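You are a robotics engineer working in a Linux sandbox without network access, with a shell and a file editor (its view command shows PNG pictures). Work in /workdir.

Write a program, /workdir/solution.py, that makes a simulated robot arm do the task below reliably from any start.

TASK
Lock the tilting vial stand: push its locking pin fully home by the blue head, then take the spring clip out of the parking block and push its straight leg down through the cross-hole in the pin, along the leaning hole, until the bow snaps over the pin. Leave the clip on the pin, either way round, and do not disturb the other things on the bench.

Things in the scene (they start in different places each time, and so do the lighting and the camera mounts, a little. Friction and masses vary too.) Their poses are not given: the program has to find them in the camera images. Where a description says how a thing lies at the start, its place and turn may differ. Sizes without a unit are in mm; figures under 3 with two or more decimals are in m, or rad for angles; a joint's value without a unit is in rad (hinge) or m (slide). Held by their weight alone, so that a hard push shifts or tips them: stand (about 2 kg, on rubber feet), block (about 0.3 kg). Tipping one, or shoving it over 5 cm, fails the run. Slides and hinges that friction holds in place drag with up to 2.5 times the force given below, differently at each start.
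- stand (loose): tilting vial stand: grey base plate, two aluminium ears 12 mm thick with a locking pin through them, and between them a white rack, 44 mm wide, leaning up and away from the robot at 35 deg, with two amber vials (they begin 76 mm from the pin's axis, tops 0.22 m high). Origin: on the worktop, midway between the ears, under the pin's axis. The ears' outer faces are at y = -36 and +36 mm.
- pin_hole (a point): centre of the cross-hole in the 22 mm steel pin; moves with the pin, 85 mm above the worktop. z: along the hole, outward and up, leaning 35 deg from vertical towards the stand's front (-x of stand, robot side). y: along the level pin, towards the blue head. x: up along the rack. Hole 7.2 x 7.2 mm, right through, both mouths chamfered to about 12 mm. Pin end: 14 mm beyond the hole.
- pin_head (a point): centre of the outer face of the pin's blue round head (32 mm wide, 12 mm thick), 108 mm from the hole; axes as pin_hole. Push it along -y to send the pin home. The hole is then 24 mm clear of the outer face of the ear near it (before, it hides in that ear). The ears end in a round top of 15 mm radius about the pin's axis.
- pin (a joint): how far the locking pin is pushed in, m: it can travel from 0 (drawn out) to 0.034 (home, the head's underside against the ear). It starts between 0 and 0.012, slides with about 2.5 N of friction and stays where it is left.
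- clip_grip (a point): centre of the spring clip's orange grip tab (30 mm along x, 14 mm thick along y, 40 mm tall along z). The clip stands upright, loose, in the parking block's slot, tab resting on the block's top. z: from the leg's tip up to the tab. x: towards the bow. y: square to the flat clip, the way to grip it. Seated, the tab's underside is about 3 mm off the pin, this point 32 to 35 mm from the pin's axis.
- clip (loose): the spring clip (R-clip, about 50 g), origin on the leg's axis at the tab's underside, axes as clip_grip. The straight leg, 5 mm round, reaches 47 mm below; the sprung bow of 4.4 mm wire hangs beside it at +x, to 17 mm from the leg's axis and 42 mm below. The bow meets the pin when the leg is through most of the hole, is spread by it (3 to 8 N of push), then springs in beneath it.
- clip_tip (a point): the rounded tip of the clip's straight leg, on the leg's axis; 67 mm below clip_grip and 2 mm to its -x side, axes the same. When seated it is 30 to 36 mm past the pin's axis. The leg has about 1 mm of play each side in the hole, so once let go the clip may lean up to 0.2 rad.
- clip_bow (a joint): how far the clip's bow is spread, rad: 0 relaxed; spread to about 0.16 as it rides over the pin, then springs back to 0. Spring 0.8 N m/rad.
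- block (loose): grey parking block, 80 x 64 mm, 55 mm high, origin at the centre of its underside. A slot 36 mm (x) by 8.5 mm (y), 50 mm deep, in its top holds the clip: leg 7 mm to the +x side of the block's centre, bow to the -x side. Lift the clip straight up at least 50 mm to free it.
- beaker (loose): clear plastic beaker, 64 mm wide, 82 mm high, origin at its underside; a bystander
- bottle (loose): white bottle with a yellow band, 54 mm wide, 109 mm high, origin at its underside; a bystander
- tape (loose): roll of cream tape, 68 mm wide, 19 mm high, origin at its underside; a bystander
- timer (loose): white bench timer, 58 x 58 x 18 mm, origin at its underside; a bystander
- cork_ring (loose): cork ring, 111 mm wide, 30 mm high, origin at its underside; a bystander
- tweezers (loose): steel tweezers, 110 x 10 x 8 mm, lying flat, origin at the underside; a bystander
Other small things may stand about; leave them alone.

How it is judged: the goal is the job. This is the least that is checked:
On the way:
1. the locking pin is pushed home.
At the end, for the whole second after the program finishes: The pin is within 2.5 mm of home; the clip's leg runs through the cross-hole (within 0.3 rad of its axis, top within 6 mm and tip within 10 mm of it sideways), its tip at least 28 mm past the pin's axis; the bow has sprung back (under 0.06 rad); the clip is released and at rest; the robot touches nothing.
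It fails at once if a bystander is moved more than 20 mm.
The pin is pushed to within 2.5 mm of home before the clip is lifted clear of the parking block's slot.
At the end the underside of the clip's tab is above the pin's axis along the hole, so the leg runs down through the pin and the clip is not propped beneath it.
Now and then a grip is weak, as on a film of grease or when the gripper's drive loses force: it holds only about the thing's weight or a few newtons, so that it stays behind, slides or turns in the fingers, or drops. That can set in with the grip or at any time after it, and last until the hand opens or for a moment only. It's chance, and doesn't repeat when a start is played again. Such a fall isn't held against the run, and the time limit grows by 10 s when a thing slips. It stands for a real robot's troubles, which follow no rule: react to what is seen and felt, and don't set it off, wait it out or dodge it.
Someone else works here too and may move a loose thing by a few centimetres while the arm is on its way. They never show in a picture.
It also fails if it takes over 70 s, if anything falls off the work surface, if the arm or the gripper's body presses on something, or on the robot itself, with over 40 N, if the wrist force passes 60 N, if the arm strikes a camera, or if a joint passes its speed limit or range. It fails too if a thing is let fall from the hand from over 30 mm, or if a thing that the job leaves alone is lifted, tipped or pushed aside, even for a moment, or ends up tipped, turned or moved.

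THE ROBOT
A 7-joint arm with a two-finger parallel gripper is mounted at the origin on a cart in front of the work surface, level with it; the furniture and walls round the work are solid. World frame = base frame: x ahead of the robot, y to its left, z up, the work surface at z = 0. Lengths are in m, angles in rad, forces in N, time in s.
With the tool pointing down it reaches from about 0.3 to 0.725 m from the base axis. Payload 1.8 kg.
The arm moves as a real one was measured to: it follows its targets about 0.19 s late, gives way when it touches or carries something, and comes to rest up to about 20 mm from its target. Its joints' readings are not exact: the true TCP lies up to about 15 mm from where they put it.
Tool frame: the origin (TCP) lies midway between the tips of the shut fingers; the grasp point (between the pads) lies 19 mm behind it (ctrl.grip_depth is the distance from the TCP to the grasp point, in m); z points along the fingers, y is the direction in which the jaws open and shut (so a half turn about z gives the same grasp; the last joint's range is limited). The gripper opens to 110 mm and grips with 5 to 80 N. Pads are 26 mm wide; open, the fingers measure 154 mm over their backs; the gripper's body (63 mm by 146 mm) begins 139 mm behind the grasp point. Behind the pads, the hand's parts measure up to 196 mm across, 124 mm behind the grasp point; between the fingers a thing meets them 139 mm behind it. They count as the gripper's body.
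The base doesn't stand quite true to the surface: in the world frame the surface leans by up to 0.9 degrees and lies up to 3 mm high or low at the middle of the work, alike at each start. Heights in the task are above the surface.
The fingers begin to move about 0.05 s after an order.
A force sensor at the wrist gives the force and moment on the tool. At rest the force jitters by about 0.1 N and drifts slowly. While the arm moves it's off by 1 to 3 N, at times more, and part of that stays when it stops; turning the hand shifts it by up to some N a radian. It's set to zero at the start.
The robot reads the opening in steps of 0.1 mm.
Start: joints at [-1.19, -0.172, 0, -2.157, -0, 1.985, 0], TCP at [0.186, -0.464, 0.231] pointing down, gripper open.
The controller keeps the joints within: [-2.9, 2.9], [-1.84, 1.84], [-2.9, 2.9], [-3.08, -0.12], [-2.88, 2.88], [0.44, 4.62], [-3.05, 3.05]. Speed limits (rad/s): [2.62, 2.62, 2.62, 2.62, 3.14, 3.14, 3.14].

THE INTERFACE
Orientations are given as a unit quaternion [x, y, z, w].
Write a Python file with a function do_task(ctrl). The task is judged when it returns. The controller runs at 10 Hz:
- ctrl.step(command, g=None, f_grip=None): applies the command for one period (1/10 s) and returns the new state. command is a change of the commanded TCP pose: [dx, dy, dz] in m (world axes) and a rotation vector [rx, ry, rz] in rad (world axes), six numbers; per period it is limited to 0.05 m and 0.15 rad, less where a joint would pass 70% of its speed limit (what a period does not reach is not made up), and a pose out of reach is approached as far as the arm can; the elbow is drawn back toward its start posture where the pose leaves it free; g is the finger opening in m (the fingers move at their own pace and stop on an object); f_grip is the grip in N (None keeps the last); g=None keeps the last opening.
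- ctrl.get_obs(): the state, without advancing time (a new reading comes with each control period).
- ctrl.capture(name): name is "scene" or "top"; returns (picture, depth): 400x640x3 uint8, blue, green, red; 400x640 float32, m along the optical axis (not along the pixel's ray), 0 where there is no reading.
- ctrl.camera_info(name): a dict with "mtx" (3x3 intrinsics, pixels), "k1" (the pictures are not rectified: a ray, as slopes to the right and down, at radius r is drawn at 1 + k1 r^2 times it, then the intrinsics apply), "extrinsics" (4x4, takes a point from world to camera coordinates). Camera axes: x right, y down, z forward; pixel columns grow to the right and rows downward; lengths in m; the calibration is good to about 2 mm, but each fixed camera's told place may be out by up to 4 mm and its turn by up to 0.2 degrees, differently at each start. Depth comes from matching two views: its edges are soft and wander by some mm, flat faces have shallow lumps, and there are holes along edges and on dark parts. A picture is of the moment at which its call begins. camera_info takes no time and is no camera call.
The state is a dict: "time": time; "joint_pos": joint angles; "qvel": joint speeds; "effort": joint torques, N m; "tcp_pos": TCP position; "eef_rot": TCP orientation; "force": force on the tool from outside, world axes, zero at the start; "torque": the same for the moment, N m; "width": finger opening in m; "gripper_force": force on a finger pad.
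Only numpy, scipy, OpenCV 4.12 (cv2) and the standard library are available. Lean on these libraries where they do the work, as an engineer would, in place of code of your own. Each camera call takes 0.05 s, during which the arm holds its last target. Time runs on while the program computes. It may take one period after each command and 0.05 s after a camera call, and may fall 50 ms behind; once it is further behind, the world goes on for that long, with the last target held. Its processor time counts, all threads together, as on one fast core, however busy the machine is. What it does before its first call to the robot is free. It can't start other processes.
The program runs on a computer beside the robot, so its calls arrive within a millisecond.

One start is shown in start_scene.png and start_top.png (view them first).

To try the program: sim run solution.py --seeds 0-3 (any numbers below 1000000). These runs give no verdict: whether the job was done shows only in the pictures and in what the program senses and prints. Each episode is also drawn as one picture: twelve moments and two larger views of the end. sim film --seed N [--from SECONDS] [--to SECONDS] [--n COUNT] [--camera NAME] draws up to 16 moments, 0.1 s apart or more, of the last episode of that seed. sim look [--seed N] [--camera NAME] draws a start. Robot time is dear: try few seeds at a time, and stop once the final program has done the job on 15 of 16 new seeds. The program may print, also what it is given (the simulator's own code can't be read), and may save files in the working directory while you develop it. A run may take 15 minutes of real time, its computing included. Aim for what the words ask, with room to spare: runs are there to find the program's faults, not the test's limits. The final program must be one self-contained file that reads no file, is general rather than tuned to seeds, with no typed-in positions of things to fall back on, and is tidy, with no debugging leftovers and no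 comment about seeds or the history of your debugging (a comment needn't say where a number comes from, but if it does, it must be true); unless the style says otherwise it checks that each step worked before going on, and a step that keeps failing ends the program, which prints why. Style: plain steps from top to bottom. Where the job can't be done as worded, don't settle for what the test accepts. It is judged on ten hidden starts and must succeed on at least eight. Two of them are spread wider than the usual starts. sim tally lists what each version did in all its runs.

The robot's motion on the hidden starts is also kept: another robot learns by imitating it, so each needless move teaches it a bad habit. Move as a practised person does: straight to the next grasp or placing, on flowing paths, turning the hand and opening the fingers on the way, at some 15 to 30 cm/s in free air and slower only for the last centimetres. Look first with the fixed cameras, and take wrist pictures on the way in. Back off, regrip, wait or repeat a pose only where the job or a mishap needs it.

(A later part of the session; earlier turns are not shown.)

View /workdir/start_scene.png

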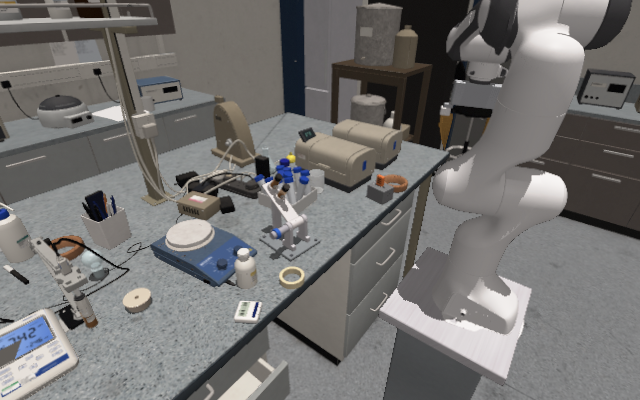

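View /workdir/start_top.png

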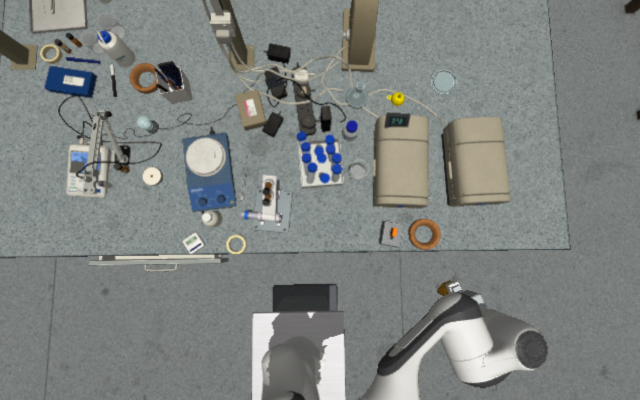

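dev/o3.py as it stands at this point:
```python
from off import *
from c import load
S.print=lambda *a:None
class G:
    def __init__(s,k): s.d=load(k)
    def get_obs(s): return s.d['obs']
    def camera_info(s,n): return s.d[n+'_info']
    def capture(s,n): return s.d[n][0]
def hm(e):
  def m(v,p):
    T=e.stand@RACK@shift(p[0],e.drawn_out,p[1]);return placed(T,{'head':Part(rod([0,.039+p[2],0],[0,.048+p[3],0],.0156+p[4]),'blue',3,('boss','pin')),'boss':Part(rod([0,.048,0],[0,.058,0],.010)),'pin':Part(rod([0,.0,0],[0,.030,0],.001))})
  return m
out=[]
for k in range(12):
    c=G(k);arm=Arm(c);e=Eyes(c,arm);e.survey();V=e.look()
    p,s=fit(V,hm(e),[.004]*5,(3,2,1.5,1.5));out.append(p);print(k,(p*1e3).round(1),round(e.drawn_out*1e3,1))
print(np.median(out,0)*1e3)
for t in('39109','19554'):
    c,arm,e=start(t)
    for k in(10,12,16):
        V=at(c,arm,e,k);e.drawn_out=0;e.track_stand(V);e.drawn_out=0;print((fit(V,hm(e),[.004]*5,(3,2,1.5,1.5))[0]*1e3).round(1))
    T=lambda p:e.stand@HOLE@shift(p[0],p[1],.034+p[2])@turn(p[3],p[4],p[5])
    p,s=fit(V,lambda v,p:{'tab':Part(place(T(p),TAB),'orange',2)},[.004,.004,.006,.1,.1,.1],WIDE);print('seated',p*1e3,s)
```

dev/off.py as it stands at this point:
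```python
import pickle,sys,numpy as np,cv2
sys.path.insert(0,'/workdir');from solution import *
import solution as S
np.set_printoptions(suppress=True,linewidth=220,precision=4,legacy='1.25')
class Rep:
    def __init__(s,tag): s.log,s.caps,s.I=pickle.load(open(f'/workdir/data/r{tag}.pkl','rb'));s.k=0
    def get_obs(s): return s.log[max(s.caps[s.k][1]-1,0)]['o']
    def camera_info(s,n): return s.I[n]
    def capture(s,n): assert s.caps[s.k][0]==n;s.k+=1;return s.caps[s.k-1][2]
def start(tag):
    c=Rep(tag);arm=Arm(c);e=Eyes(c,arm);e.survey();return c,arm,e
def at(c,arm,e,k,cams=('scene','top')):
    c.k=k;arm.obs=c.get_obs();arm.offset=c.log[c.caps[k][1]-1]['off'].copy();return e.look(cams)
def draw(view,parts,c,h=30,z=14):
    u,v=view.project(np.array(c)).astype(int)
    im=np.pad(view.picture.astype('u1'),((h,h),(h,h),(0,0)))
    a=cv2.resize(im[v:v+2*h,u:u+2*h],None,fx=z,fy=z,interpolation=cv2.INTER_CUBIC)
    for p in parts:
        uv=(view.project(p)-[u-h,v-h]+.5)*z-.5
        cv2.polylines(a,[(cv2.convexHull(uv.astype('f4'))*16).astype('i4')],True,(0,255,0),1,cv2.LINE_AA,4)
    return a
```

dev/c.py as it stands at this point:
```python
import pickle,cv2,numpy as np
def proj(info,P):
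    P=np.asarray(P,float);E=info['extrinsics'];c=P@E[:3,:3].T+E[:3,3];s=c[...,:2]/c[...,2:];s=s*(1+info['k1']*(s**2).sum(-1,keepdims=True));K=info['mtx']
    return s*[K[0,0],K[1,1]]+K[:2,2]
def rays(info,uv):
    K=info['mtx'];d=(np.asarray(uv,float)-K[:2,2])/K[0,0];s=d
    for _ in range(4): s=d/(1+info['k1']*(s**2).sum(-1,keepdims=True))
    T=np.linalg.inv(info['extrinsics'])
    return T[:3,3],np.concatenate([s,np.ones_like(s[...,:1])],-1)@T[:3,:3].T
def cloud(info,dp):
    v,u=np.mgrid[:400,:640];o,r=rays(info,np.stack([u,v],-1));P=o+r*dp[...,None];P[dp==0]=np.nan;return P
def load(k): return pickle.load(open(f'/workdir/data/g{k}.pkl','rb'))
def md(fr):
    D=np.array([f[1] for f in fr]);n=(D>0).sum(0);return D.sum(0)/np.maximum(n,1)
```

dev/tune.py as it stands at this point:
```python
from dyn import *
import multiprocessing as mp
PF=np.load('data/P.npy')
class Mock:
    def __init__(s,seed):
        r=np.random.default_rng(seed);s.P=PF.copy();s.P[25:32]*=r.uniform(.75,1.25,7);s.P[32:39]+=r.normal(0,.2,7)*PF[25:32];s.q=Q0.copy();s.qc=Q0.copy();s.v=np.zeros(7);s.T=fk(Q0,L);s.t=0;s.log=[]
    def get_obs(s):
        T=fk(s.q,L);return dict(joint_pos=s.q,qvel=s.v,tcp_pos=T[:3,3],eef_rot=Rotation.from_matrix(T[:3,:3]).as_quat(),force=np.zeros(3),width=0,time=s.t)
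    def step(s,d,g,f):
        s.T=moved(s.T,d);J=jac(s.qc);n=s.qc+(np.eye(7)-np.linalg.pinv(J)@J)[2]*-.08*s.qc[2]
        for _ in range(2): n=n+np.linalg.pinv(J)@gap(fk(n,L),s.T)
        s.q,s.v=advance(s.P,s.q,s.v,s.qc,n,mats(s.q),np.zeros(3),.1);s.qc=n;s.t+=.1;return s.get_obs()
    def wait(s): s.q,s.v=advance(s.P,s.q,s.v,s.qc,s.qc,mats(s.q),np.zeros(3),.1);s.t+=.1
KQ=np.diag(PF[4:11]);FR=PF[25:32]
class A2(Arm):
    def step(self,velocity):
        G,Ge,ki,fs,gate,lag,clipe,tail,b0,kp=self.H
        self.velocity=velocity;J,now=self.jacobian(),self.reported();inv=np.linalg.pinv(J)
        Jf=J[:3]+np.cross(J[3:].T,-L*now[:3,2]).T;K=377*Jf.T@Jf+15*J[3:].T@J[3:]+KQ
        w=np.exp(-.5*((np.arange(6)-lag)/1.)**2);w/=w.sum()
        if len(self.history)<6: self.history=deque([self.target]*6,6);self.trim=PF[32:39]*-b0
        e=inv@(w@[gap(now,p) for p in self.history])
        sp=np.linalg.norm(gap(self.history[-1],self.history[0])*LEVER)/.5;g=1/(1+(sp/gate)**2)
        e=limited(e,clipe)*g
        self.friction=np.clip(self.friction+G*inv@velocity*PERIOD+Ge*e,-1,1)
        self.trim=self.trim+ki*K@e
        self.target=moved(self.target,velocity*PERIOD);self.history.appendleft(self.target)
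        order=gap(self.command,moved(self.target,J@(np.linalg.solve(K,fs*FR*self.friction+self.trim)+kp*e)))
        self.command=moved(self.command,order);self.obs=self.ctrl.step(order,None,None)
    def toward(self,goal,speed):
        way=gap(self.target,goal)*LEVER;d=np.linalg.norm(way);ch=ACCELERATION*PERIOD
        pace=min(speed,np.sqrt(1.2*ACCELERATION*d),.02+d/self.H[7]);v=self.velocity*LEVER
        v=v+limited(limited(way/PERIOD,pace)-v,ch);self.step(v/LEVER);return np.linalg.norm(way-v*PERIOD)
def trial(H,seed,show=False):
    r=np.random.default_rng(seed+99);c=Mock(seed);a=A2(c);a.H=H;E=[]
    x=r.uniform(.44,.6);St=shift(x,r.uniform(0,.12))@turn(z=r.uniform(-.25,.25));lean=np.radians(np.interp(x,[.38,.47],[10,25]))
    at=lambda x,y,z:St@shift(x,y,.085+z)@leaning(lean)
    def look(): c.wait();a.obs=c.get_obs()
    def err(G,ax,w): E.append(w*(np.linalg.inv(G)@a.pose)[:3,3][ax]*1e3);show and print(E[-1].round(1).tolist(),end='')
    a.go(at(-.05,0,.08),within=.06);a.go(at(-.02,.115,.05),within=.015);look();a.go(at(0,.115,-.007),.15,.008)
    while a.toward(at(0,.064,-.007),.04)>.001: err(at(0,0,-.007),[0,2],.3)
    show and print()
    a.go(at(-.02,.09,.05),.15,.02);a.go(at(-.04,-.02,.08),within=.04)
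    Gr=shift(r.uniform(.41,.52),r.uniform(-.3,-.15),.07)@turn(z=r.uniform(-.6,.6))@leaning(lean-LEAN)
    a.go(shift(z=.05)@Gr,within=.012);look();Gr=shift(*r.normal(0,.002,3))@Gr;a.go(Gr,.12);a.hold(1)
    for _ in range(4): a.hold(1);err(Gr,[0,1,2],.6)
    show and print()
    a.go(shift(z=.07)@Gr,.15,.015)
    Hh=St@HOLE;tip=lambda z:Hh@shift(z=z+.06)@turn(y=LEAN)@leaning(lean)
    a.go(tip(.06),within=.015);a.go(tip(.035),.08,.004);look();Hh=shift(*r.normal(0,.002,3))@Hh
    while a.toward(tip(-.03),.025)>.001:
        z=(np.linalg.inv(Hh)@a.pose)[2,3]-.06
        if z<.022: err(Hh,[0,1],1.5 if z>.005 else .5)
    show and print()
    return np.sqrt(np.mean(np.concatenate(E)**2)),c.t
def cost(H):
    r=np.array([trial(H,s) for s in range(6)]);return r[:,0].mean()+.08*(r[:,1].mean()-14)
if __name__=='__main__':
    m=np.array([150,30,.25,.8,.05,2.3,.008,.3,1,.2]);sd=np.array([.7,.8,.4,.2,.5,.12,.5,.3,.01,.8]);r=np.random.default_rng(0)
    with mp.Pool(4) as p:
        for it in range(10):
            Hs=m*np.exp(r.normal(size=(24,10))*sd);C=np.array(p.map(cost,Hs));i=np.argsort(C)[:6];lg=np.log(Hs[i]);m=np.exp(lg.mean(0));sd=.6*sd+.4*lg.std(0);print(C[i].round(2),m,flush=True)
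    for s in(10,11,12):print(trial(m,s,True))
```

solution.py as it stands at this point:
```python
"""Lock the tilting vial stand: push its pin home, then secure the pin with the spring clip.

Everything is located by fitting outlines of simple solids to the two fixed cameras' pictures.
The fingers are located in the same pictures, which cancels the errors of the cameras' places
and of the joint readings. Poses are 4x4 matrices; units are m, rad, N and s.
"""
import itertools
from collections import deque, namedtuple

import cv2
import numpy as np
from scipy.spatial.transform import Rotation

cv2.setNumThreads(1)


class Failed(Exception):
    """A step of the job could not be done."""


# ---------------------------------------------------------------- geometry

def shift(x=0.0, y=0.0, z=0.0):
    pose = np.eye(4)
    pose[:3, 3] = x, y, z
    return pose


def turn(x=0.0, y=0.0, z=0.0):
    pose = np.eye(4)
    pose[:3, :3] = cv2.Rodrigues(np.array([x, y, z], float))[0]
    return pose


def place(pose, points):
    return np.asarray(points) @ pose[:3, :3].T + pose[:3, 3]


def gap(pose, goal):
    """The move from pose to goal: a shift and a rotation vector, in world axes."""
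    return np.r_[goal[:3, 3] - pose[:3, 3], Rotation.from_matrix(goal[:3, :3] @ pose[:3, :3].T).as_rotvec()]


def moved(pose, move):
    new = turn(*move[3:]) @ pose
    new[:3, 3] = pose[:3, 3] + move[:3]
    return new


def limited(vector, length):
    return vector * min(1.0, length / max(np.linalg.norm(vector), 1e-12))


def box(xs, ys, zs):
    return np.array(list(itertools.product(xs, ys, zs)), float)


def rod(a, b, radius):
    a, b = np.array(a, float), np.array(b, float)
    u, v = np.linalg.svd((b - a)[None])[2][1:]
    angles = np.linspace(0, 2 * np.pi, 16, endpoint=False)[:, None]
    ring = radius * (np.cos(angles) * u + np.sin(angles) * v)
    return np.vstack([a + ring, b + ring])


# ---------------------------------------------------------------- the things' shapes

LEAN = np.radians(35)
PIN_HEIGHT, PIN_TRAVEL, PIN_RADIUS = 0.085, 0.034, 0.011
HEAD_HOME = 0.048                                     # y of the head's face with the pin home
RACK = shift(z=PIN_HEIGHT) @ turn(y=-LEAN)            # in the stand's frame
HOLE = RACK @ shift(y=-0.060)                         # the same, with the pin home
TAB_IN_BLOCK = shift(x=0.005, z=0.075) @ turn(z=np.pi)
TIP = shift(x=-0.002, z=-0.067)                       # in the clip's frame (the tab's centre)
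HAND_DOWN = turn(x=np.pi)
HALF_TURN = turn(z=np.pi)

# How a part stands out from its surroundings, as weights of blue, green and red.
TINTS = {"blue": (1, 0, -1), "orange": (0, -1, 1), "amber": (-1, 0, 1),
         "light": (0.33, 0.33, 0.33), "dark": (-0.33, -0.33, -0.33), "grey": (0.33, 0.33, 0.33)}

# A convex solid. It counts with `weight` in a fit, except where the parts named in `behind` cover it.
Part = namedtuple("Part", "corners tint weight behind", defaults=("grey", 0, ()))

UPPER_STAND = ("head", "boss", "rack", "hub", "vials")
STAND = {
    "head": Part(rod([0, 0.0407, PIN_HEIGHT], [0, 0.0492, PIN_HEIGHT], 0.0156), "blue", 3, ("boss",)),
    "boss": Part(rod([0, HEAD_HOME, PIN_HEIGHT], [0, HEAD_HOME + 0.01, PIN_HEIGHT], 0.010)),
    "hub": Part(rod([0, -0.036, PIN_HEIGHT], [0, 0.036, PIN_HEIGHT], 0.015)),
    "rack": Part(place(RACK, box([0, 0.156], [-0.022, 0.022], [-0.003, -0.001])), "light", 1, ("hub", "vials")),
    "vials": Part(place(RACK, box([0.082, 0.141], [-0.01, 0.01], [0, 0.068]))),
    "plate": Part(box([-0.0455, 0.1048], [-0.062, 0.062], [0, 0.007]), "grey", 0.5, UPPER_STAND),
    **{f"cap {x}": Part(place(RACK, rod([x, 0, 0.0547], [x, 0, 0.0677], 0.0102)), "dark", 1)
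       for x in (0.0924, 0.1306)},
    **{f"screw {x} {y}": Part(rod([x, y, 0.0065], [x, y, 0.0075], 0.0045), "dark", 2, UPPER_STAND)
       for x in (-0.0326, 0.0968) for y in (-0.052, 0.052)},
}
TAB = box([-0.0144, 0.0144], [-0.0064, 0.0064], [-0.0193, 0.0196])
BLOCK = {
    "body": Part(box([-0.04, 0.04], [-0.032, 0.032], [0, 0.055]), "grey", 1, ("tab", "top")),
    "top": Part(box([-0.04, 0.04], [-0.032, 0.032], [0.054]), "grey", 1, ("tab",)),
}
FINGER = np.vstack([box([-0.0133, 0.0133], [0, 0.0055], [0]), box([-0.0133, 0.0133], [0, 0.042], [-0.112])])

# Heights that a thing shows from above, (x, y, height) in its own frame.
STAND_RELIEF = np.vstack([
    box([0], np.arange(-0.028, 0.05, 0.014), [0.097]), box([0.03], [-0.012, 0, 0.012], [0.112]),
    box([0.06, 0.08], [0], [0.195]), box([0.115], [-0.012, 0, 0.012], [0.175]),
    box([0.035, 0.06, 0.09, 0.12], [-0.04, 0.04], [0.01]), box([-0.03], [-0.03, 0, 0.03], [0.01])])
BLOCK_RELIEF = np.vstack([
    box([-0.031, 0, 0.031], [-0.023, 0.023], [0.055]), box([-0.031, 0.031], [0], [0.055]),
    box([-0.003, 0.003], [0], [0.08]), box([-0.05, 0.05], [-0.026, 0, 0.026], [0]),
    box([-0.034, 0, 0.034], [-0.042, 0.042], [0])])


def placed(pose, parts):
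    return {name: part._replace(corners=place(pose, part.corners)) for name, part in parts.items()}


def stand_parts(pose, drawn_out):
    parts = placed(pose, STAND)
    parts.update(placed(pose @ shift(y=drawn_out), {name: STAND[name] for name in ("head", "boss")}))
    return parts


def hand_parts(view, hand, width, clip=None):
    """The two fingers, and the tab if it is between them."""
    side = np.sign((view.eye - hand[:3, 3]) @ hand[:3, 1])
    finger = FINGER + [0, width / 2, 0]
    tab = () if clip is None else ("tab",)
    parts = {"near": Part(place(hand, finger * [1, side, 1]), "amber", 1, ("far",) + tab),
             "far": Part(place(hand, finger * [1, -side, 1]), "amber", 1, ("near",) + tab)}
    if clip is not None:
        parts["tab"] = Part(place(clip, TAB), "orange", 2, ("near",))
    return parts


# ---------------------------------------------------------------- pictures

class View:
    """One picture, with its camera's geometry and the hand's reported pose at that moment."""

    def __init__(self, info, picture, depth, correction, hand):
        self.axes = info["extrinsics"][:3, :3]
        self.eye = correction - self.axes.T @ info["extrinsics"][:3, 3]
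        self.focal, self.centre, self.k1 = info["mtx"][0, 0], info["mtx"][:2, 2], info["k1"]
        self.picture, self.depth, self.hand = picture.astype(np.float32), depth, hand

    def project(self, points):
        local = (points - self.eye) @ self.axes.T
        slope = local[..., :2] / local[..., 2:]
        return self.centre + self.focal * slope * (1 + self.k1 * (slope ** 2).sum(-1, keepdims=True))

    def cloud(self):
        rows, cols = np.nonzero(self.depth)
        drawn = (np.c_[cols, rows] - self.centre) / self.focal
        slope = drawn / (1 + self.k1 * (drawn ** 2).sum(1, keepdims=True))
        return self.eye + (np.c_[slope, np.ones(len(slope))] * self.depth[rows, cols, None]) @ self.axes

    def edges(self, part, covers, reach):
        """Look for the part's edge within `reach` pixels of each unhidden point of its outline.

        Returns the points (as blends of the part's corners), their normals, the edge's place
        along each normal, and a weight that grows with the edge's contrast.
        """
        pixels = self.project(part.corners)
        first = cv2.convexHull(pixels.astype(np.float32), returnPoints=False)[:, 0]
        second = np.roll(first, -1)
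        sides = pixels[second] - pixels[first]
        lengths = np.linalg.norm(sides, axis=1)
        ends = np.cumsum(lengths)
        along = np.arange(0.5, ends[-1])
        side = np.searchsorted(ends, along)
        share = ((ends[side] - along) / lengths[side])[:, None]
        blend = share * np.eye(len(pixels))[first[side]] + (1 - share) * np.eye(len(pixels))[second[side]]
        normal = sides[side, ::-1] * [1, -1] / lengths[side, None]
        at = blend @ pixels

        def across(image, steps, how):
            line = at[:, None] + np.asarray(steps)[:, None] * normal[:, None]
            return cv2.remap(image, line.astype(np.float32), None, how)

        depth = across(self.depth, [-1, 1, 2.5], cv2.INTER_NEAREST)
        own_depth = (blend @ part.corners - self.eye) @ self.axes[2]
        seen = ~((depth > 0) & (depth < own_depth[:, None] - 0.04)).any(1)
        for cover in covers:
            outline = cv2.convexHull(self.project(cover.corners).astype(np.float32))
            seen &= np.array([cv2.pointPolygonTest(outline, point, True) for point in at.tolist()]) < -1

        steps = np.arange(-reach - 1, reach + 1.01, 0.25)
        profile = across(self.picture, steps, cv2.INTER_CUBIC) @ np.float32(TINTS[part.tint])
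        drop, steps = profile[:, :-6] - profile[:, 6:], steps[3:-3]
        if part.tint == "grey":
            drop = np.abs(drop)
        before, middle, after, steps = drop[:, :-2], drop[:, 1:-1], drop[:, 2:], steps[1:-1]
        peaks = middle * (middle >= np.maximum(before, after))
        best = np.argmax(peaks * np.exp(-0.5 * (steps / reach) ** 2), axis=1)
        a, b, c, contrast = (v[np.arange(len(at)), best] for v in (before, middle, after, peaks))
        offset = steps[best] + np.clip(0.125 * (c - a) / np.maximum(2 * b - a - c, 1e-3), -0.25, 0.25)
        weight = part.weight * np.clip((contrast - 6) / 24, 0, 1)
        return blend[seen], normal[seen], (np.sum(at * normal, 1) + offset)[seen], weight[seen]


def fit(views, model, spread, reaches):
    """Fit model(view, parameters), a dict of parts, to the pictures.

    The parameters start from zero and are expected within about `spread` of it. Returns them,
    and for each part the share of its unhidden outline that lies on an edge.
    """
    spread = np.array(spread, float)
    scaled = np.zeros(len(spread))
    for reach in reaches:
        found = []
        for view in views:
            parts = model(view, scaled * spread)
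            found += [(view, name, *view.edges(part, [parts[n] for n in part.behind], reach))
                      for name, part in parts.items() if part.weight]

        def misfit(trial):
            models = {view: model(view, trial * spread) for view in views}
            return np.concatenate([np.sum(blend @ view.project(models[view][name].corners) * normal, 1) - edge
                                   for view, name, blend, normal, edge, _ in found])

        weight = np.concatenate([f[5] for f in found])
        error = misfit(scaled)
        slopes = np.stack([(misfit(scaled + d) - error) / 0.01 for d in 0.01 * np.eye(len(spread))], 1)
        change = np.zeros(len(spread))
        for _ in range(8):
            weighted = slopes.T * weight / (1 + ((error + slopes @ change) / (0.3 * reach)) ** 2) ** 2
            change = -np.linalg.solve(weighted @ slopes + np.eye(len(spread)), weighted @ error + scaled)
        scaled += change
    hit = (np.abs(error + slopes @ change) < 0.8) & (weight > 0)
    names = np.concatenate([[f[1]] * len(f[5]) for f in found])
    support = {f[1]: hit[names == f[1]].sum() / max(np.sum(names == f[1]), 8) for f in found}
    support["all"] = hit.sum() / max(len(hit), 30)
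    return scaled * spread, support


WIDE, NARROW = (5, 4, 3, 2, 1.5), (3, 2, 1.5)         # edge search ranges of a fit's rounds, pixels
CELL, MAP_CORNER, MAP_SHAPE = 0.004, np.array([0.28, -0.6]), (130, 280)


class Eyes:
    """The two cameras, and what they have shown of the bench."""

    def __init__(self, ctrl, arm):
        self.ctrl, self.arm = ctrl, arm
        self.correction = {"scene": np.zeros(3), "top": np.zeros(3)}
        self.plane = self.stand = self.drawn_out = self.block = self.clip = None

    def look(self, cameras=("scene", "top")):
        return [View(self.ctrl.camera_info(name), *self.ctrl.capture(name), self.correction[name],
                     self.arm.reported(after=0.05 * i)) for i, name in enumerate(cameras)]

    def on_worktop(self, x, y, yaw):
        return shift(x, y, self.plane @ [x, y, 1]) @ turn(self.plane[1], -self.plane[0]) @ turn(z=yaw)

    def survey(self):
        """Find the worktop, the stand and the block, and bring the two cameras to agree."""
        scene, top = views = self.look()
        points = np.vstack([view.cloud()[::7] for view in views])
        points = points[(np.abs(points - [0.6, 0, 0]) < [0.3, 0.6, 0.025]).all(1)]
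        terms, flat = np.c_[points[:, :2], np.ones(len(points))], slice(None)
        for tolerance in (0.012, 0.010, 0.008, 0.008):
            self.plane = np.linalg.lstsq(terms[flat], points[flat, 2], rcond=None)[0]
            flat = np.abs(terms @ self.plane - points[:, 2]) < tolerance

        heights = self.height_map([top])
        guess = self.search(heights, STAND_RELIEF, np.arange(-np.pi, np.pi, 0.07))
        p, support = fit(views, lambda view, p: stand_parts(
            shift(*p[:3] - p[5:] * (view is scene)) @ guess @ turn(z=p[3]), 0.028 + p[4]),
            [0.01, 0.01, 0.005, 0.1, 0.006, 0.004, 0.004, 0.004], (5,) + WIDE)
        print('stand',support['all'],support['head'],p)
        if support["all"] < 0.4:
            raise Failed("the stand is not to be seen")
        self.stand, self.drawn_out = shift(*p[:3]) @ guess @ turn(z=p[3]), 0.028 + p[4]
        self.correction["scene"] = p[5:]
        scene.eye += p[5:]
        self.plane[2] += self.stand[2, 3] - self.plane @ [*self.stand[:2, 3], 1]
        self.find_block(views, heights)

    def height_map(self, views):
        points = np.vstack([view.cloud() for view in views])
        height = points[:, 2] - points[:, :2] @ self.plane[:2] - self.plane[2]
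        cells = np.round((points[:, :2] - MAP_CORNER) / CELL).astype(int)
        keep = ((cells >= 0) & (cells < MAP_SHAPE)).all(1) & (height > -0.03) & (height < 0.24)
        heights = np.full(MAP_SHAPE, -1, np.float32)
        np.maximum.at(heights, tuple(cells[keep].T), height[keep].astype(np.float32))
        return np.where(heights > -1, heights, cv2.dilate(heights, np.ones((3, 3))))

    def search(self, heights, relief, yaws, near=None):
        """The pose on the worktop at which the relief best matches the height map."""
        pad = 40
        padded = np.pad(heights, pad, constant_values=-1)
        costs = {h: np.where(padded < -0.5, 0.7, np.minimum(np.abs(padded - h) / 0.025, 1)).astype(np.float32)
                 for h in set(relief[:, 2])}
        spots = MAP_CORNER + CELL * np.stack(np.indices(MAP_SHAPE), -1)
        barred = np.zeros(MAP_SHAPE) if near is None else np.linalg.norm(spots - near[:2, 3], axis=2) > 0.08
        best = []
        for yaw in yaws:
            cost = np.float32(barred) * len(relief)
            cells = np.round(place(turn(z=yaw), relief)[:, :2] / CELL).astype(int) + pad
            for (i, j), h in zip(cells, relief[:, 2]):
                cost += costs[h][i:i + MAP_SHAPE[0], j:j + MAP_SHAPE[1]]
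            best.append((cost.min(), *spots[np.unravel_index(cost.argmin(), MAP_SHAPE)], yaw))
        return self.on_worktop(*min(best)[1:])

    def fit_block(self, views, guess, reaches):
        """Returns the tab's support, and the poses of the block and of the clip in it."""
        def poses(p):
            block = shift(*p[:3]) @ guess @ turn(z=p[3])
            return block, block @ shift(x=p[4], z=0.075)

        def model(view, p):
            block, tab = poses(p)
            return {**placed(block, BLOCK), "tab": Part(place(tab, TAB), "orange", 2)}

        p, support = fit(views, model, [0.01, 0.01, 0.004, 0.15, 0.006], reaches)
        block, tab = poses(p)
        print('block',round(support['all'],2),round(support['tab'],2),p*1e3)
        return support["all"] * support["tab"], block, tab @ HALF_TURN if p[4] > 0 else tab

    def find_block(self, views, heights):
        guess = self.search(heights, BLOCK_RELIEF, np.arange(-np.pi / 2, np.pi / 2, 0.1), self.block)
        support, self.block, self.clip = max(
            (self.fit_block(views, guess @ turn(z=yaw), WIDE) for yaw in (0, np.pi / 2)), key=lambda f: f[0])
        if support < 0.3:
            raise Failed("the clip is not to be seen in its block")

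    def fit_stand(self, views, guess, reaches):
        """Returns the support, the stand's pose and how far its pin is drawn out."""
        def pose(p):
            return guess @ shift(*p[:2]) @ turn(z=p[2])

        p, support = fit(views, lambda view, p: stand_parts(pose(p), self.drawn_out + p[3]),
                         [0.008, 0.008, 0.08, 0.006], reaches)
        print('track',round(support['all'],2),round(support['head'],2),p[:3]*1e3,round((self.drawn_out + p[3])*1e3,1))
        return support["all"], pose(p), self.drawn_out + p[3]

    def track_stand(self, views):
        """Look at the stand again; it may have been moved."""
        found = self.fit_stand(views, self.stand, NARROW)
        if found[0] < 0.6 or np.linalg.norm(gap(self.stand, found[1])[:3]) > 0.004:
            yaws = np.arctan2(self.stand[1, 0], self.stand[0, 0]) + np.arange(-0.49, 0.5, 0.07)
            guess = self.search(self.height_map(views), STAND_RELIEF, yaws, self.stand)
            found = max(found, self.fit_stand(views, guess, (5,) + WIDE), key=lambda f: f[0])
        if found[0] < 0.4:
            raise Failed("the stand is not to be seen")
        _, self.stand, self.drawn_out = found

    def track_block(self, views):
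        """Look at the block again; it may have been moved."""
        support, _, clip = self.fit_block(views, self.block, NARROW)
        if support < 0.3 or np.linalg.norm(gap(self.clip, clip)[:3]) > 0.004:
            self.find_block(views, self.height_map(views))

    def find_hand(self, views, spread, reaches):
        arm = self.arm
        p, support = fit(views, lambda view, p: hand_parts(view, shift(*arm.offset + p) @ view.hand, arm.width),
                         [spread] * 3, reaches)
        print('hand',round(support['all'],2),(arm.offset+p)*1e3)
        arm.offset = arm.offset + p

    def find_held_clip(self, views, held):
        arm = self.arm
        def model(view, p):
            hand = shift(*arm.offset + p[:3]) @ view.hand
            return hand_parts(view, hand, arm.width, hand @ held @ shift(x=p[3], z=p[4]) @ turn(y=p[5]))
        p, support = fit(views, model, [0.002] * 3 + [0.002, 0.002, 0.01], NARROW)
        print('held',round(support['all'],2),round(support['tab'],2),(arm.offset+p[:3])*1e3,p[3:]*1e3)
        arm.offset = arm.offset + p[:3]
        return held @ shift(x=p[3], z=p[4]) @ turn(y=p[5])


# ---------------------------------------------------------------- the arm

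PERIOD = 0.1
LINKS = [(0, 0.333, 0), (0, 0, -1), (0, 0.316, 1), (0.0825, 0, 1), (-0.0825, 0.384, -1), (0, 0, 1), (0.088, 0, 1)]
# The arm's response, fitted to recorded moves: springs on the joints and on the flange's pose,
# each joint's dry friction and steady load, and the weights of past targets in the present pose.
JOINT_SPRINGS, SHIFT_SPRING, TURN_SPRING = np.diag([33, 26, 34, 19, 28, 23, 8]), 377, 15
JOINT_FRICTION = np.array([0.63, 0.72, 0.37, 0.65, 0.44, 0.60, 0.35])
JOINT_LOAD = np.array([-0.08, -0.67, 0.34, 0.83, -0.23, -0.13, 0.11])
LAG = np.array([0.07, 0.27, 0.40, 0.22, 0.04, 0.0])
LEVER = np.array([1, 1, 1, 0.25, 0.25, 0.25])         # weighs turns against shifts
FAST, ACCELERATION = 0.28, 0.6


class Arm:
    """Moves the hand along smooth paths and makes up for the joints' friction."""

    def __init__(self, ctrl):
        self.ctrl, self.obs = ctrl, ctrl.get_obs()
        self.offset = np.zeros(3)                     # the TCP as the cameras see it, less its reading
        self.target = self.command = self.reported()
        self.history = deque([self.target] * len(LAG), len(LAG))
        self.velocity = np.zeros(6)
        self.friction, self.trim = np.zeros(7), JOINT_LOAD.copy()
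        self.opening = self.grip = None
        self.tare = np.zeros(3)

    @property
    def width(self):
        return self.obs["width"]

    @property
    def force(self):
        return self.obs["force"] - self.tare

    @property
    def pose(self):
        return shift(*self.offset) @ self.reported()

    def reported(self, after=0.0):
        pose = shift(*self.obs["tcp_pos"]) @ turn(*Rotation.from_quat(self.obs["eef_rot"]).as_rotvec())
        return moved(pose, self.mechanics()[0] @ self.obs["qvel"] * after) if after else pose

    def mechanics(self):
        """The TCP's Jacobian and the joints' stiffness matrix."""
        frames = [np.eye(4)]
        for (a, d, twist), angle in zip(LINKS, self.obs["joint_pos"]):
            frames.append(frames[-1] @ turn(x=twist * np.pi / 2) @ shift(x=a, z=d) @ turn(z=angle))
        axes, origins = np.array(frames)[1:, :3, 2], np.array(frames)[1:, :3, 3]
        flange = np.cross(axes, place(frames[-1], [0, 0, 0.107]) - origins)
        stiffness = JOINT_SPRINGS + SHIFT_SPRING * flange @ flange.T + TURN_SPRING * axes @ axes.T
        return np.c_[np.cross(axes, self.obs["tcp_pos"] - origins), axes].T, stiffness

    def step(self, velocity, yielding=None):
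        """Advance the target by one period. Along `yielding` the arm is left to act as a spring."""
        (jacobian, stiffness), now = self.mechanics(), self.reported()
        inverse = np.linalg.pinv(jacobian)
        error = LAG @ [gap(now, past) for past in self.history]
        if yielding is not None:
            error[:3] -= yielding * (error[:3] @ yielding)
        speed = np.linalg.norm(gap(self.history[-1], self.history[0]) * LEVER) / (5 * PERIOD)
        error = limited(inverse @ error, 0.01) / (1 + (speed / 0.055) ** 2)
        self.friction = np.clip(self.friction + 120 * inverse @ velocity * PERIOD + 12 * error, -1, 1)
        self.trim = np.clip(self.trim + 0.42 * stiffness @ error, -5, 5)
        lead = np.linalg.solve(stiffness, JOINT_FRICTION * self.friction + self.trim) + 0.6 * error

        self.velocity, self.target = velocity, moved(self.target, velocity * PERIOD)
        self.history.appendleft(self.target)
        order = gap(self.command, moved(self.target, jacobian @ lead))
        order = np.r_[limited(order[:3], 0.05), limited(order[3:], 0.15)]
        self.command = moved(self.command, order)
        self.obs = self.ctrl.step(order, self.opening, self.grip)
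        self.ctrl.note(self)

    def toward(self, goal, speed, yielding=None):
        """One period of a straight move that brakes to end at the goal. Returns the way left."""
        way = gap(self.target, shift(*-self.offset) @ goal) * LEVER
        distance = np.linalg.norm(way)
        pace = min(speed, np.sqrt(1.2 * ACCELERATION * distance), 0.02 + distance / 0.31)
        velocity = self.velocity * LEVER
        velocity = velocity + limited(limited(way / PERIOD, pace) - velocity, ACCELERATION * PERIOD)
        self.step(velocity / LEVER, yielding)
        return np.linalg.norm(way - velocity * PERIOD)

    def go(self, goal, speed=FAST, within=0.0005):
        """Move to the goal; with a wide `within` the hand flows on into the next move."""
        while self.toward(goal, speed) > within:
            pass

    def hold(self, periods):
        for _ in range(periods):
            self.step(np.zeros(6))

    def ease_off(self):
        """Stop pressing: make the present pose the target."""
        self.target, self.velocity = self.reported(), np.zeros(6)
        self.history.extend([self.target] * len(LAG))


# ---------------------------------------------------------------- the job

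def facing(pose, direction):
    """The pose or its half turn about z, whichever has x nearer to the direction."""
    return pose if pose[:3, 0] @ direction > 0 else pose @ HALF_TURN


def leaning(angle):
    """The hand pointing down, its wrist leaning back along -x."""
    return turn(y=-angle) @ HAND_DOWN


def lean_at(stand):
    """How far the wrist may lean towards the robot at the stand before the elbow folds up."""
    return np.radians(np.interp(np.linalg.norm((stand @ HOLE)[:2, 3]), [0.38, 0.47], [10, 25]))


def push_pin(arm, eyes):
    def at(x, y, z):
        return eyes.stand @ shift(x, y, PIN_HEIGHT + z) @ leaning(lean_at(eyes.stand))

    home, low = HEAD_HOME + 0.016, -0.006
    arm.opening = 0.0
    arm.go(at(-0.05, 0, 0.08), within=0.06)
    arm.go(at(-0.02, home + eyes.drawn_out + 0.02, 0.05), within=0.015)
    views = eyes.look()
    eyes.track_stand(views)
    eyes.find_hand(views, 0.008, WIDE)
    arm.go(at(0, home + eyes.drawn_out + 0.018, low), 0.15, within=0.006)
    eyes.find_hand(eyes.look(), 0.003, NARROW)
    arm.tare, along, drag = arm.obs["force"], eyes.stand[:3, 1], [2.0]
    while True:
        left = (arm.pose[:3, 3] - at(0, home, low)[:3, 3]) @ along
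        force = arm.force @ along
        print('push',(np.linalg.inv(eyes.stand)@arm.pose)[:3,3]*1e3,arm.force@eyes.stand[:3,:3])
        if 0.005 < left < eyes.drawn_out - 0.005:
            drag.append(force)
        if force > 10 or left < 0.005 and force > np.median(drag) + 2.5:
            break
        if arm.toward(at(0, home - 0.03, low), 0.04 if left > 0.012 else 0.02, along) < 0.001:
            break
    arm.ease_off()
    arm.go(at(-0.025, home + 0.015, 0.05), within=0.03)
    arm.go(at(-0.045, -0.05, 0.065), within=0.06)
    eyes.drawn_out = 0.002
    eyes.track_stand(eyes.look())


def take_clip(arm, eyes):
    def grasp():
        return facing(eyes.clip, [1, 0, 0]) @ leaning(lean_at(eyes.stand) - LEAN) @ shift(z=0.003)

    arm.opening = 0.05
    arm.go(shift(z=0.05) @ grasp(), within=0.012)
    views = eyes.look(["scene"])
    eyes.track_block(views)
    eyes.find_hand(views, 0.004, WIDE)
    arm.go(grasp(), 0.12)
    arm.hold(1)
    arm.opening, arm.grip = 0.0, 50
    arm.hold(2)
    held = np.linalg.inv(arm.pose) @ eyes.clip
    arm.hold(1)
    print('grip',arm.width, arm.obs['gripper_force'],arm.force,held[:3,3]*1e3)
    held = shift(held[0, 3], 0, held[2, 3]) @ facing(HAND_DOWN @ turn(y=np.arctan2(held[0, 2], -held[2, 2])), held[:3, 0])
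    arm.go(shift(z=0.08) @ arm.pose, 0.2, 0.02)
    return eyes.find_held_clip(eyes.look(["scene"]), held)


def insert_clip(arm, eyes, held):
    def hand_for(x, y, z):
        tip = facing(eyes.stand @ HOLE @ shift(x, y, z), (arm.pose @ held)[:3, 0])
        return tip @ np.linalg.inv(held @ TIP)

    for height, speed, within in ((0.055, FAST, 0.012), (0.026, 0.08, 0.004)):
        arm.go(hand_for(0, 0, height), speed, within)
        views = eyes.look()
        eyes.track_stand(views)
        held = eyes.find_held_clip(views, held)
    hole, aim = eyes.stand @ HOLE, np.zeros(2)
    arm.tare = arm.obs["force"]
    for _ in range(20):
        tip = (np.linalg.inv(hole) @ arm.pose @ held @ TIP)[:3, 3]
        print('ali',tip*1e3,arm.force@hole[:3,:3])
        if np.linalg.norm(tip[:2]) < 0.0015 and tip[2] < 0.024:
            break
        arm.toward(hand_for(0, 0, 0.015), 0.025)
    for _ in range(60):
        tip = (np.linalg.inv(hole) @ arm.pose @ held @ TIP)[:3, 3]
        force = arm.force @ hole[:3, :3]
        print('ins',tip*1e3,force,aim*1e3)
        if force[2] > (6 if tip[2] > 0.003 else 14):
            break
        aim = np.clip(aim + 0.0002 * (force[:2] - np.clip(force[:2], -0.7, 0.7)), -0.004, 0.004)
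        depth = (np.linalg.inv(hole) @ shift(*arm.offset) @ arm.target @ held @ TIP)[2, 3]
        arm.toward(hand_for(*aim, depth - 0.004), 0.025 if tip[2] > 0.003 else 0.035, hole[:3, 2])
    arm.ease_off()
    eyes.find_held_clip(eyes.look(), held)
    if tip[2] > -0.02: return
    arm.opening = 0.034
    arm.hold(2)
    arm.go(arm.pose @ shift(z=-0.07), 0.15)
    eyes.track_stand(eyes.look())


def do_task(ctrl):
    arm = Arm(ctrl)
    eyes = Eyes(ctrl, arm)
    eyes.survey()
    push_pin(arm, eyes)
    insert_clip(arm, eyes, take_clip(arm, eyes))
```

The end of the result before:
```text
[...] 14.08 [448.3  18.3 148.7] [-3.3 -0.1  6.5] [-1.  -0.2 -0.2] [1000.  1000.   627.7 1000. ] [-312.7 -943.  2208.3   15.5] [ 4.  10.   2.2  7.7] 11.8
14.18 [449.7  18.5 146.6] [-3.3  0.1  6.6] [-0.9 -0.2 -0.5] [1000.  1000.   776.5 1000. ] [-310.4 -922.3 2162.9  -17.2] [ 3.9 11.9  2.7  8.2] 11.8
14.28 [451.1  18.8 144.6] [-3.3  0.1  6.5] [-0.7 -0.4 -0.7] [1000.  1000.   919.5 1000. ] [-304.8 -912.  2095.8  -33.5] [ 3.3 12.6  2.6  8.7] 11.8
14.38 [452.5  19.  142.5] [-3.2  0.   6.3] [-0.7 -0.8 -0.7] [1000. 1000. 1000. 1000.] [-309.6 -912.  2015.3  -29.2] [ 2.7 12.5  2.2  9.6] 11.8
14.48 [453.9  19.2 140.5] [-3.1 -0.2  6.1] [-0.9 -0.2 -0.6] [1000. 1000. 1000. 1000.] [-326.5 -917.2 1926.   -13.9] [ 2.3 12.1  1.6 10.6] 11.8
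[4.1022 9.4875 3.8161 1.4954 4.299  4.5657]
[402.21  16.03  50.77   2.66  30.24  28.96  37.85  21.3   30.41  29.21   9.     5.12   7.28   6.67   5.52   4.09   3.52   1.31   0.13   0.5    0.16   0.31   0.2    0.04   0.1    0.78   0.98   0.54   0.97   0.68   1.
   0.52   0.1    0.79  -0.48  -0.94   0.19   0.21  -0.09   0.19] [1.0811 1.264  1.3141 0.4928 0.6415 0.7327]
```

```bash
cd /workdir; python3 - <<'E'
s=open('solution.py').read()
s=s.replace('[-0.003, -0.001])','[0.001, 0.003])').replace('[0, 0.068])','[0, 0.072])').replace('[x, 0, 0.0547], [x, 0, 0.0677]','[x, 0, 0.0587], [x, 0, 0.0717]')
s=s.replace('box([-0.0455, 0.1048], [-0.062, 0.062], [0, 0.007])','box([-0.0478, 0.1025], [-0.062, 0.062], [0.0033, 0.0103])').replace('[x, y, 0.0065], [x, y, 0.0075]','[x, y, 0.0098], [x, y, 0.0108]').replace('(-0.0326, 0.0968)','(-0.0349, 0.0945)')
s=s.replace('rod([0, 0.0407, PIN_HEIGHT], [0, 0.0492, PIN_HEIGHT], 0.0156), "blue", 3','rod([0, 0.0375, PIN_HEIGHT], [0, 0.0475, PIN_HEIGHT], 0.0156), "blue", 1')
open('solution.py','w').write(s)
s=open('dev/tune.py').read()
s=s.replace("G,Ge,ki,fs,gate,lag,clipe,tail,b0,kp=self.H","G,Ge,ki,fs,gate,lag,clipe,tail,v0,kp=self.H;b0=1")
s=s.replace("self.friction+G*inv@velocity*PERIOD+Ge*e","self.friction+G*np.tanh((inv@velocity*PERIOD+Ge*e)/v0)")
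s=s.replace("K=377*Jf.T@Jf+15*","K=400*Jf.T@Jf+16*")
s=s.replace("a.go(tip(.06),within=.015);a.go(tip(.035),.08,.004);look();Hh=shift(*r.normal(0,.002,3))@Hh","a.go(tip(.055),within=.012);look();Hh=shift(*r.normal(0,.002,3))@Hh;a.go(tip(.028),.08,.004);look();Hh=shift(*r.normal(0,.001,3))@Hh")
s=s.replace("r.uniform(.75,1.25,7)","r.uniform(.85,1.15,7)").replace("r.normal(0,.2,7)","r.normal(0,.15,7)")
s=s.replace("m=np.array([150,30,.25,.8,.05,2.3,.008,.3,1,.2]);sd=np.array([.7,.8,.4,.2,.5,.12,.5,.3,.01,.8])","m=np.array([.9,.15,.35,.85,.055,1.95,.01,.31,.002,.6]);sd=np.array([.4,.8,.4,.15,.4,.1,.4,.2,.8,.5])").replace("range(6)])","range(10)])").replace("for s in(10,11,12)","for s in(10,11,12,13,14,15)")
open('dev/tune.py','w').write(s)
E
python3 dev/o3.py;  OMP_NUM_THREADS=1 python3 dev/tune.py
```

```text
0 [0.1 2.7 1.9 1.4 0.2] 32.0
1 [ 0.7  2.6 -0.9 -0.5  0.2] 26.9
2 [-0.1  3.1  2.   1.4 -0.4] 26.7
3 [-0.1  2.9  1.1  1.   0.5] 30.8
4 [-0.3  2.  -0.2 -0.8 -0.1] 30.7
5 [-0.2  2.3 -0.  -0.4  0.5] 24.9
6 [0.1 3.  0.3 1.2 0. ] 30.3
7 [ 0.2  2.7  0.2 -0.4  0.3] 29.5
8 [0.2 1.6 0.1 1.1 0.1] 32.5
9 [ 0.   3.1  0.3 -1.3 -0.2] 30.4
10 [-0.3  1.5 -1.3 -0.7  0. ] 28.5
11 [ 0.2  2.9  0.7 -0.7  0.3] 25.6
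[ 0.0349  2.7145  0.2672 -0.4109  0.1303]
[ 0.2  2.   1.4 -0.6  0.3]
[0.2 2.3 1.3 0.2 0.2]
[ 0.1  2.2  1.2 -0.5  0.2]
seated [  -6.9962    1.8053   -2.6798  -45.898  -137.4099   12.0853] {'tab': 0.9487179487179487, 'all': 0.9487179487179487}
[0.4 2.4 1.  1.  0.2]
[0.4 2.6 0.9 1.2 0.1]
[0.5 2.4 1.1 1.7 0.1]
seated [  -6.4949    0.5993   -2.9694  -26.3846 -117.1892  -36.738 ] {'tab': 1.0, 'all': 1.0}
multiprocessing.pool.RemoteTraceback: 
"""
Traceback (most recent call last):
  File "/workdir/dev/tune.py", line 57, in cost
    r=np.array([trial(H,s) for s in range(10)]);return r[:,0].mean()+.08*(r[:,1].mean()-14)
                ~~~~~^^^^^
  File "/workdir/dev/tune.py", line 40, in trial
    a.go(at(-.05,0,.08),within=.06);a.go(at(-.02,.115,.05),within=.015);look();a.go(at(0,.115,-.007),.15,.008)
    ~~~~^^^^^^^^^^^^^^^^^^^^^^^^^^^
  File "/workdir/solution.py", line 461, in go
    while self.toward(goal, speed) > within:
          ~~~~~~~~~~~^^^^^^^^^^^^^
  File "/workdir/dev/tune.py", line 33, in toward
    v=v+limited(limited(way/PERIOD,pace)-v,ch);self.step(v/LEVER);return np.linalg.norm(way-v*PERIOD)
                                               ~~~~~~~~~^^^^^^^^^
  File "/workdir/dev/tune.py", line 18, in step
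    self.velocity=velocity;J,now=self.jacobian(),self.reported();inv=np.linalg.pinv(J)
                                 ^^^^^^^^^^^^^
AttributeError: 'A2' object has no attribute 'jacobian'
"""

The above exception was the direct cause of the following exception:

Traceback (most recent call last):
  File "/workdir/dev/tune.py", line 62, in <module>
    Hs=m*np.exp(r.normal(size=(24,10))*sd);C=np.array(p.map(cost,Hs));i=np.argsort(C)[:6];lg=np.log(Hs[i]);m=np.exp(lg.mean(0));sd=.6*sd+.4*lg.std(0);print(C[i].round(2),m,flush=True)
                                                      ~~~~~^^^^^^^^^
AttributeError: 'A2' object has no attribute 'jacobian'
```

```bash
cd /workdir; python3 - <<'E'
s=open('solution.py').read()
s=s.replace('rod([0, 0.0375, PIN_HEIGHT], [0, 0.0475, PIN_HEIGHT], 0.0156), "blue", 1','place(RACK, rod([0, 0.040, 0.0025], [0, 0.0483, 0.0025], 0.0158)), "blue", 2')
open('solution.py','w').write(s)
E
sed -i 's/self.jacobian()/self.mechanics()[0]/; s/if len(self.history)<6:/if self.ctrl.t==0:/' dev/tune.py; OMP_NUM_THREADS=1 python3 dev/tune.py
```

```text
[1.04 1.06 1.08 1.08 1.12 1.13] [0.8949 0.1473 0.2917 0.7943 0.0488 1.864  0.0083 0.34   0.0011 0.6701]
[0.99 1.03 1.05 1.06 1.06 1.07] [0.8688 0.2195 0.2669 0.7586 0.0474 1.7944 0.0075 0.3303 0.0009 0.9883]
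[1.02 1.06 1.07 1.07 1.08 1.08] [0.8753 0.3183 0.2923 0.7434 0.0526 1.7507 0.0083 0.3431 0.0007 1.0844]
[1.   1.01 1.03 1.03 1.04 1.05] [0.798  0.2783 0.2659 0.763  0.0577 1.7128 0.0087 0.3289 0.0007 1.071 ]
[1.01 1.02 1.03 1.03 1.04 1.04] [0.7162 0.3189 0.1886 0.7731 0.0543 1.6927 0.0081 0.3119 0.0008 0.9269]
[0.99 0.99 1.   1.   1.01 1.02] [0.707  0.4434 0.2299 0.7661 0.0588 1.663  0.0087 0.3207 0.0008 0.8852]
[0.96 0.96 0.99 0.99 1.   1.01] [0.8311 0.909  0.2495 0.7288 0.0565 1.6436 0.0084 0.3249 0.0009 0.8989]
[0.98 0.98 1.01 1.02 1.02 1.02] [0.666  0.6103 0.2477 0.7424 0.0511 1.636  0.0081 0.3122 0.0009 0.8958]
[0.96 0.97 0.98 0.98 0.99 0.99] [0.6807 0.879  0.2097 0.7678 0.0517 1.7031 0.0086 0.3105 0.0007 0.943 ]
[0.96 0.97 0.98 0.98 0.99 0.99] [0.702  0.8714 0.2025 0.817  0.0549 1.7923 0.0073 0.3076 0.0009 0.9938]
[-1.3, -3.0][-1.5, -1.4][-1.5, -0.6][-1.0, -0.4][-0.3, -0.6][0.2, -0.7][0.5, -0.7][0.5, -0.7][0.3, -0.6][0.1, -0.5][-0.0, -0.4][0.0, -0.3]
[-0.9, 0.2, 0.9][-0.9, 0.0, 1.0][-0.7, -0.1, 0.6][0.0, -0.3, -0.1]
[1.6, 1.5][0.6, 1.7][0.1, 1.5][0.3, 0.9][0.8, 0.4][1.3, 0.2][0.4, 0.2][0.3, 0.2][0.1, 0.2][0.1, 0.1][0.1, 0.2][0.2, 0.3][0.2, 0.5][0.2, 0.4][0.1, 0.1][0.1, -0.1][0.0, -0.3][-0.0, -0.4]
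(0.763680590454582, 14.499999999999964)
[-0.3, -3.9][-0.5, -1.7][-0.8, -0.6][-0.6, -0.2][-0.1, -0.1][0.3, -0.1][0.6, -0.2][0.6, -0.3][0.5, -0.3][0.4, -0.3][0.3, -0.3][0.2, -0.2]
[0.3, -0.9, 0.7][0.1, -0.5, 0.7][-0.4, 0.2, 0.6][-0.3, 0.6, 0.1]
[0.1, 0.9][-0.6, 0.6][-0.9, 0.1][-0.9, -0.6][-0.6, -1.3][-0.2, -1.1][0.1, 0.2][0.1, 0.8][-0.0, 0.8][-0.1, 0.3][-0.2, -0.3][-0.1, -0.5][-0.0, -0.2][0.1, 0.4][0.1, 0.8][-0.0, 0.7][-0.1, 0.2][-0.1, -0.3]
(0.6932843505041636, 14.399999999999965)
[-0.4, -4.1][-0.8, -2.2][-1.0, -1.2][-0.7, -0.9][-0.1, -0.9][0.4, -1.0][0.5, -1.0][0.3, -0.9][0.1, -0.8][-0.1, -0.7][-0.1, -0.7][-0.1, -0.6]
[-0.7, 0.7, 0.6][-0.5, 0.4, 0.8][-0.2, 0.1, 0.6][0.3, -0.2, 0.1]
[2.6, -1.3][2.3, -1.1][1.9, -1.0][1.6, -0.9][1.5, -0.8][1.4, -0.7][0.5, -0.2][0.5, -0.2][0.4, -0.2][0.4, -0.1][0.3, -0.1][0.3, -0.1][0.2, -0.1][0.2, -0.1][0.2, -0.1][0.2, -0.0][0.1, -0.0]
(0.9595117469710368, 13.499999999999968)
[-0.5, -3.8][-1.0, -2.0][-1.0, -1.1][-0.6, -0.8][0.0, -0.9][0.5, -1.0][0.6, -1.0][0.3, -0.9][0.1, -0.8][-0.0, -0.8][-0.1, -0.7][-0.1, -0.5]
[-1.0, 0.3, 0.4][-0.5, 0.2, 0.6][-0.1, -0.0, 0.7][0.2, -0.1, 0.6]
[1.9, 0.9][1.3, 1.0][0.9, 0.9][0.7, 0.7][0.6, 0.5][0.8, 0.7][0.3, 0.4][0.3, 0.7][0.3, 0.9][0.3, 0.7][0.2, -0.0][0.1, -0.6][-0.0, -0.9][-0.0, -1.0][0.0, -0.6][0.1, 0.0][0.1, 0.4]
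(0.8325486716104938, 14.599999999999964)
[-0.3, -3.5][-0.8, -1.8][-0.8, -0.9][-0.2, -0.7][0.6, -0.9][0.9, -1.0][0.8, -0.9][0.6, -0.7][0.4, -0.6][0.3, -0.4][0.2, -0.3][0.2, -0.2]
[0.2, -0.9, 0.8][0.3, -1.0, 1.1][0.3, -0.9, 0.9][0.3, -0.6, 0.2]
[0.1, -0.1][-0.1, -1.1][-0.5, -1.8][-0.8, -1.8][-0.8, -1.3][-0.7, -0.9][-0.1, -0.2][-0.1, -0.3][-0.1, -0.5][-0.1, -0.9][-0.0, -1.3][0.0, -1.4][0.0, -0.9][-0.1, 0.2][-0.1, 0.8][-0.2, 0.8][-0.2, 0.8][-0.1, 0.4]
(0.8384647989081717, 14.099999999999966)
[-1.1, -4.1][-1.1, -2.2][-1.0, -1.1][-0.4, -0.8][0.2, -0.8][0.5, -0.7][0.5, -0.6][0.3, -0.4][0.1, -0.2][0.0, -0.1][0.0, -0.1][0.1, -0.1]
[-0.2, -2.3, 0.3][-0.3, -2.2, 0.5][-0.2, -1.4, 0.1][0.1, -0.6, -0.4]
[0.9, 0.2][0.3, 0.3][-0.2, 0.4][-0.4, 0.3][-0.2, 0.0][0.1, -0.4][0.1, -0.3][0.1, -0.4][-0.0, -0.5][-0.1, -0.6][-0.1, -0.7][-0.1, -0.7][0.0, -0.3][0.1, 0.4][0.1, 0.8][0.0, 0.6][-0.0, -0.1][-0.0, -0.8]
(0.818726543217004, 13.599999999999968)
```

```bash
cd /workdir; cat > dev/o4.py <<'E'
from off import *
from c import load
exec(open('dev/o3.py').read().split('def hm')[0])
def px(v,c,er=3):
    m=np.zeros((400,640),'u1');cv2.fillConvexPoly(m,(cv2.convexHull(v.project(c).astype('f4'))*16).astype('i4'),1,8,4);return v.picture[cv2.erode(m,np.ones((er,er)))>0]
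def st(p):
    b,g,r=p.T;return '%s %s'%(np.median(p,0).astype(int),np.percentile((r-g)/(r-b+10),[10,50,90]).round(2))+str(np.percentile((r-b)/r,[10,50]).round(2))
for k in range(12):
    c=G(k);arm=Arm(c);e=Eyes(c,arm);e.survey();V=e.look()
    s=[st(px(v,place(e.clip,TAB))) for v in V]
    for v,(r0,r1,c0,c1) in zip(V,((165,200,375,425),(200,260,405,460))):
        p=v.picture[r0:r1,c0:c1].reshape(-1,3);s.append(st(p[(p[:,2]-p[:,0])>.45*p[:,2]]))
    print(k,*s,sep=' | ')
for t in('39109','19554'):
    c,arm,e=start(t);V=at(c,arm,e,12)
    print([st(px(v,hand_parts(v,arm.pose,arm.width)['near'].corners)) for v in V])
E
python3 dev/o4.py
```

```text
0 | [ 41  79 148] [0.56 0.6  0.61][0.68 0.71] | [  0 134 246] [0.42 0.44 0.51][0.85 1.  ] | [ 62  91 133] [0.49 0.52 0.54][0.52 0.54] | [ 52 101 159] [0.47 0.5  0.51][0.57 0.69]
1 | [ 55  87 153] [0.57 0.6  0.62][0.55 0.63] | [  7 146 252] [0.38 0.41 0.51][0.91 0.97] | [ 76 104 146] [0.51 0.52 0.53][0.46 0.48] | [ 60 109 167] [0.49 0.5  0.51][0.55 0.65]
2 | [ 46  87 165] [0.58 0.6  0.62][0.7  0.72] | [  0 141 248] [0.39 0.42 0.5 ][0.87 1.  ] | [ 69  99 146] [0.51 0.53 0.54][0.51 0.53] | [ 58 107 169] [0.49 0.5  0.52][0.57 0.67]
3 | [ 34  65 124] [0.57 0.59 0.62][0.66 0.72] | [ 33 152 251] [0.4  0.45 0.54][0.72 0.87] | [ 61  88 126] [0.47 0.51 0.53][0.49 0.51] | [ 61 107 164] [0.49 0.51 0.52][0.54 0.64]
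4 | [ 49  75 130] [0.57 0.6  0.62][0.52 0.62] | [ 26 160 234] [0.31 0.34 0.39][0.86 0.89] | [ 75 105 151] [0.5  0.53 0.55][0.46 0.5 ] | [ 62 117 184] [0.49 0.5  0.51][0.55 0.67]
5 | [ 32  63 126] [0.55 0.59 0.62][0.64 0.73] | [ 32 151 227] [0.33 0.38 0.46][0.78 0.86] | [ 65  95 144] [0.49 0.54 0.59][0.52 0.54] | [ 57 111 178] [0.49 0.51 0.53][0.59 0.69]
6 | [ 58  90 160] [0.58 0.62 0.63][0.57 0.63] | [ 45 148 209] [0.34 0.37 0.42][0.71 0.77] | [ 79 108 156] [0.52 0.54 0.55][0.46 0.48] | [ 64 103 154] [0.5  0.51 0.53][0.51 0.58]
7 | [ 48  74 127] [0.52 0.58 0.6 ][0.52 0.61] | [ 23 147 224] [0.34 0.37 0.39][0.84 0.9 ] | [ 81 113 162] [0.51 0.53 0.54][0.47 0.5 ] | [ 52  96 151] [0.48 0.5  0.51][0.56 0.67]
8 | [ 56  89 158] [0.53 0.61 0.63][0.57 0.64] | [ 22 177 235] [0.24 0.26 0.3 ][0.88 0.9 ] | [ 78 110 161] [0.52 0.55 0.56][0.47 0.52] | [ 57 116 190] [0.49 0.52 0.53][0.57 0.71]
9 | [ 38  73 139] [0.55 0.59 0.61][0.64 0.72] | [ 43 161 234] [0.3  0.38 0.48][0.71 0.81] | [ 68  98 143] [0.49 0.53 0.55][0.51 0.52] | [ 57 108 168] [0.48 0.5  0.51][0.57 0.67]
10 | [ 57  88 152] [0.6  0.62 0.64][0.57 0.63] | [ 38 143 249] [0.44 0.5  0.59][0.75 0.84] | [ 72  99 146] [0.51 0.53 0.62][0.46 0.49] | [ 66 113 174] [0.5  0.52 0.53][0.52 0.63]
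11 | [ 39  73 141] [0.58 0.6  0.62][0.68 0.72] | [  0 115 238] [0.48 0.5  0.54][0.91 1.  ] | [ 59  85 126] [0.5  0.52 0.54][0.52 0.54] | [ 57 104 162] [0.48 0.51 0.52][0.56 0.66]
['[ 52  80 104] [0.28 0.38 0.4 ][0.16 0.5 ]', '[ 53 113 162] [0.21 0.34 0.37][0.07 0.66]']
['[ 42  84 117] [0.38 0.4  0.41][0.33 0.64]', '[219 240 246] [0.14 0.17 0.37][0.1  0.11]']
```

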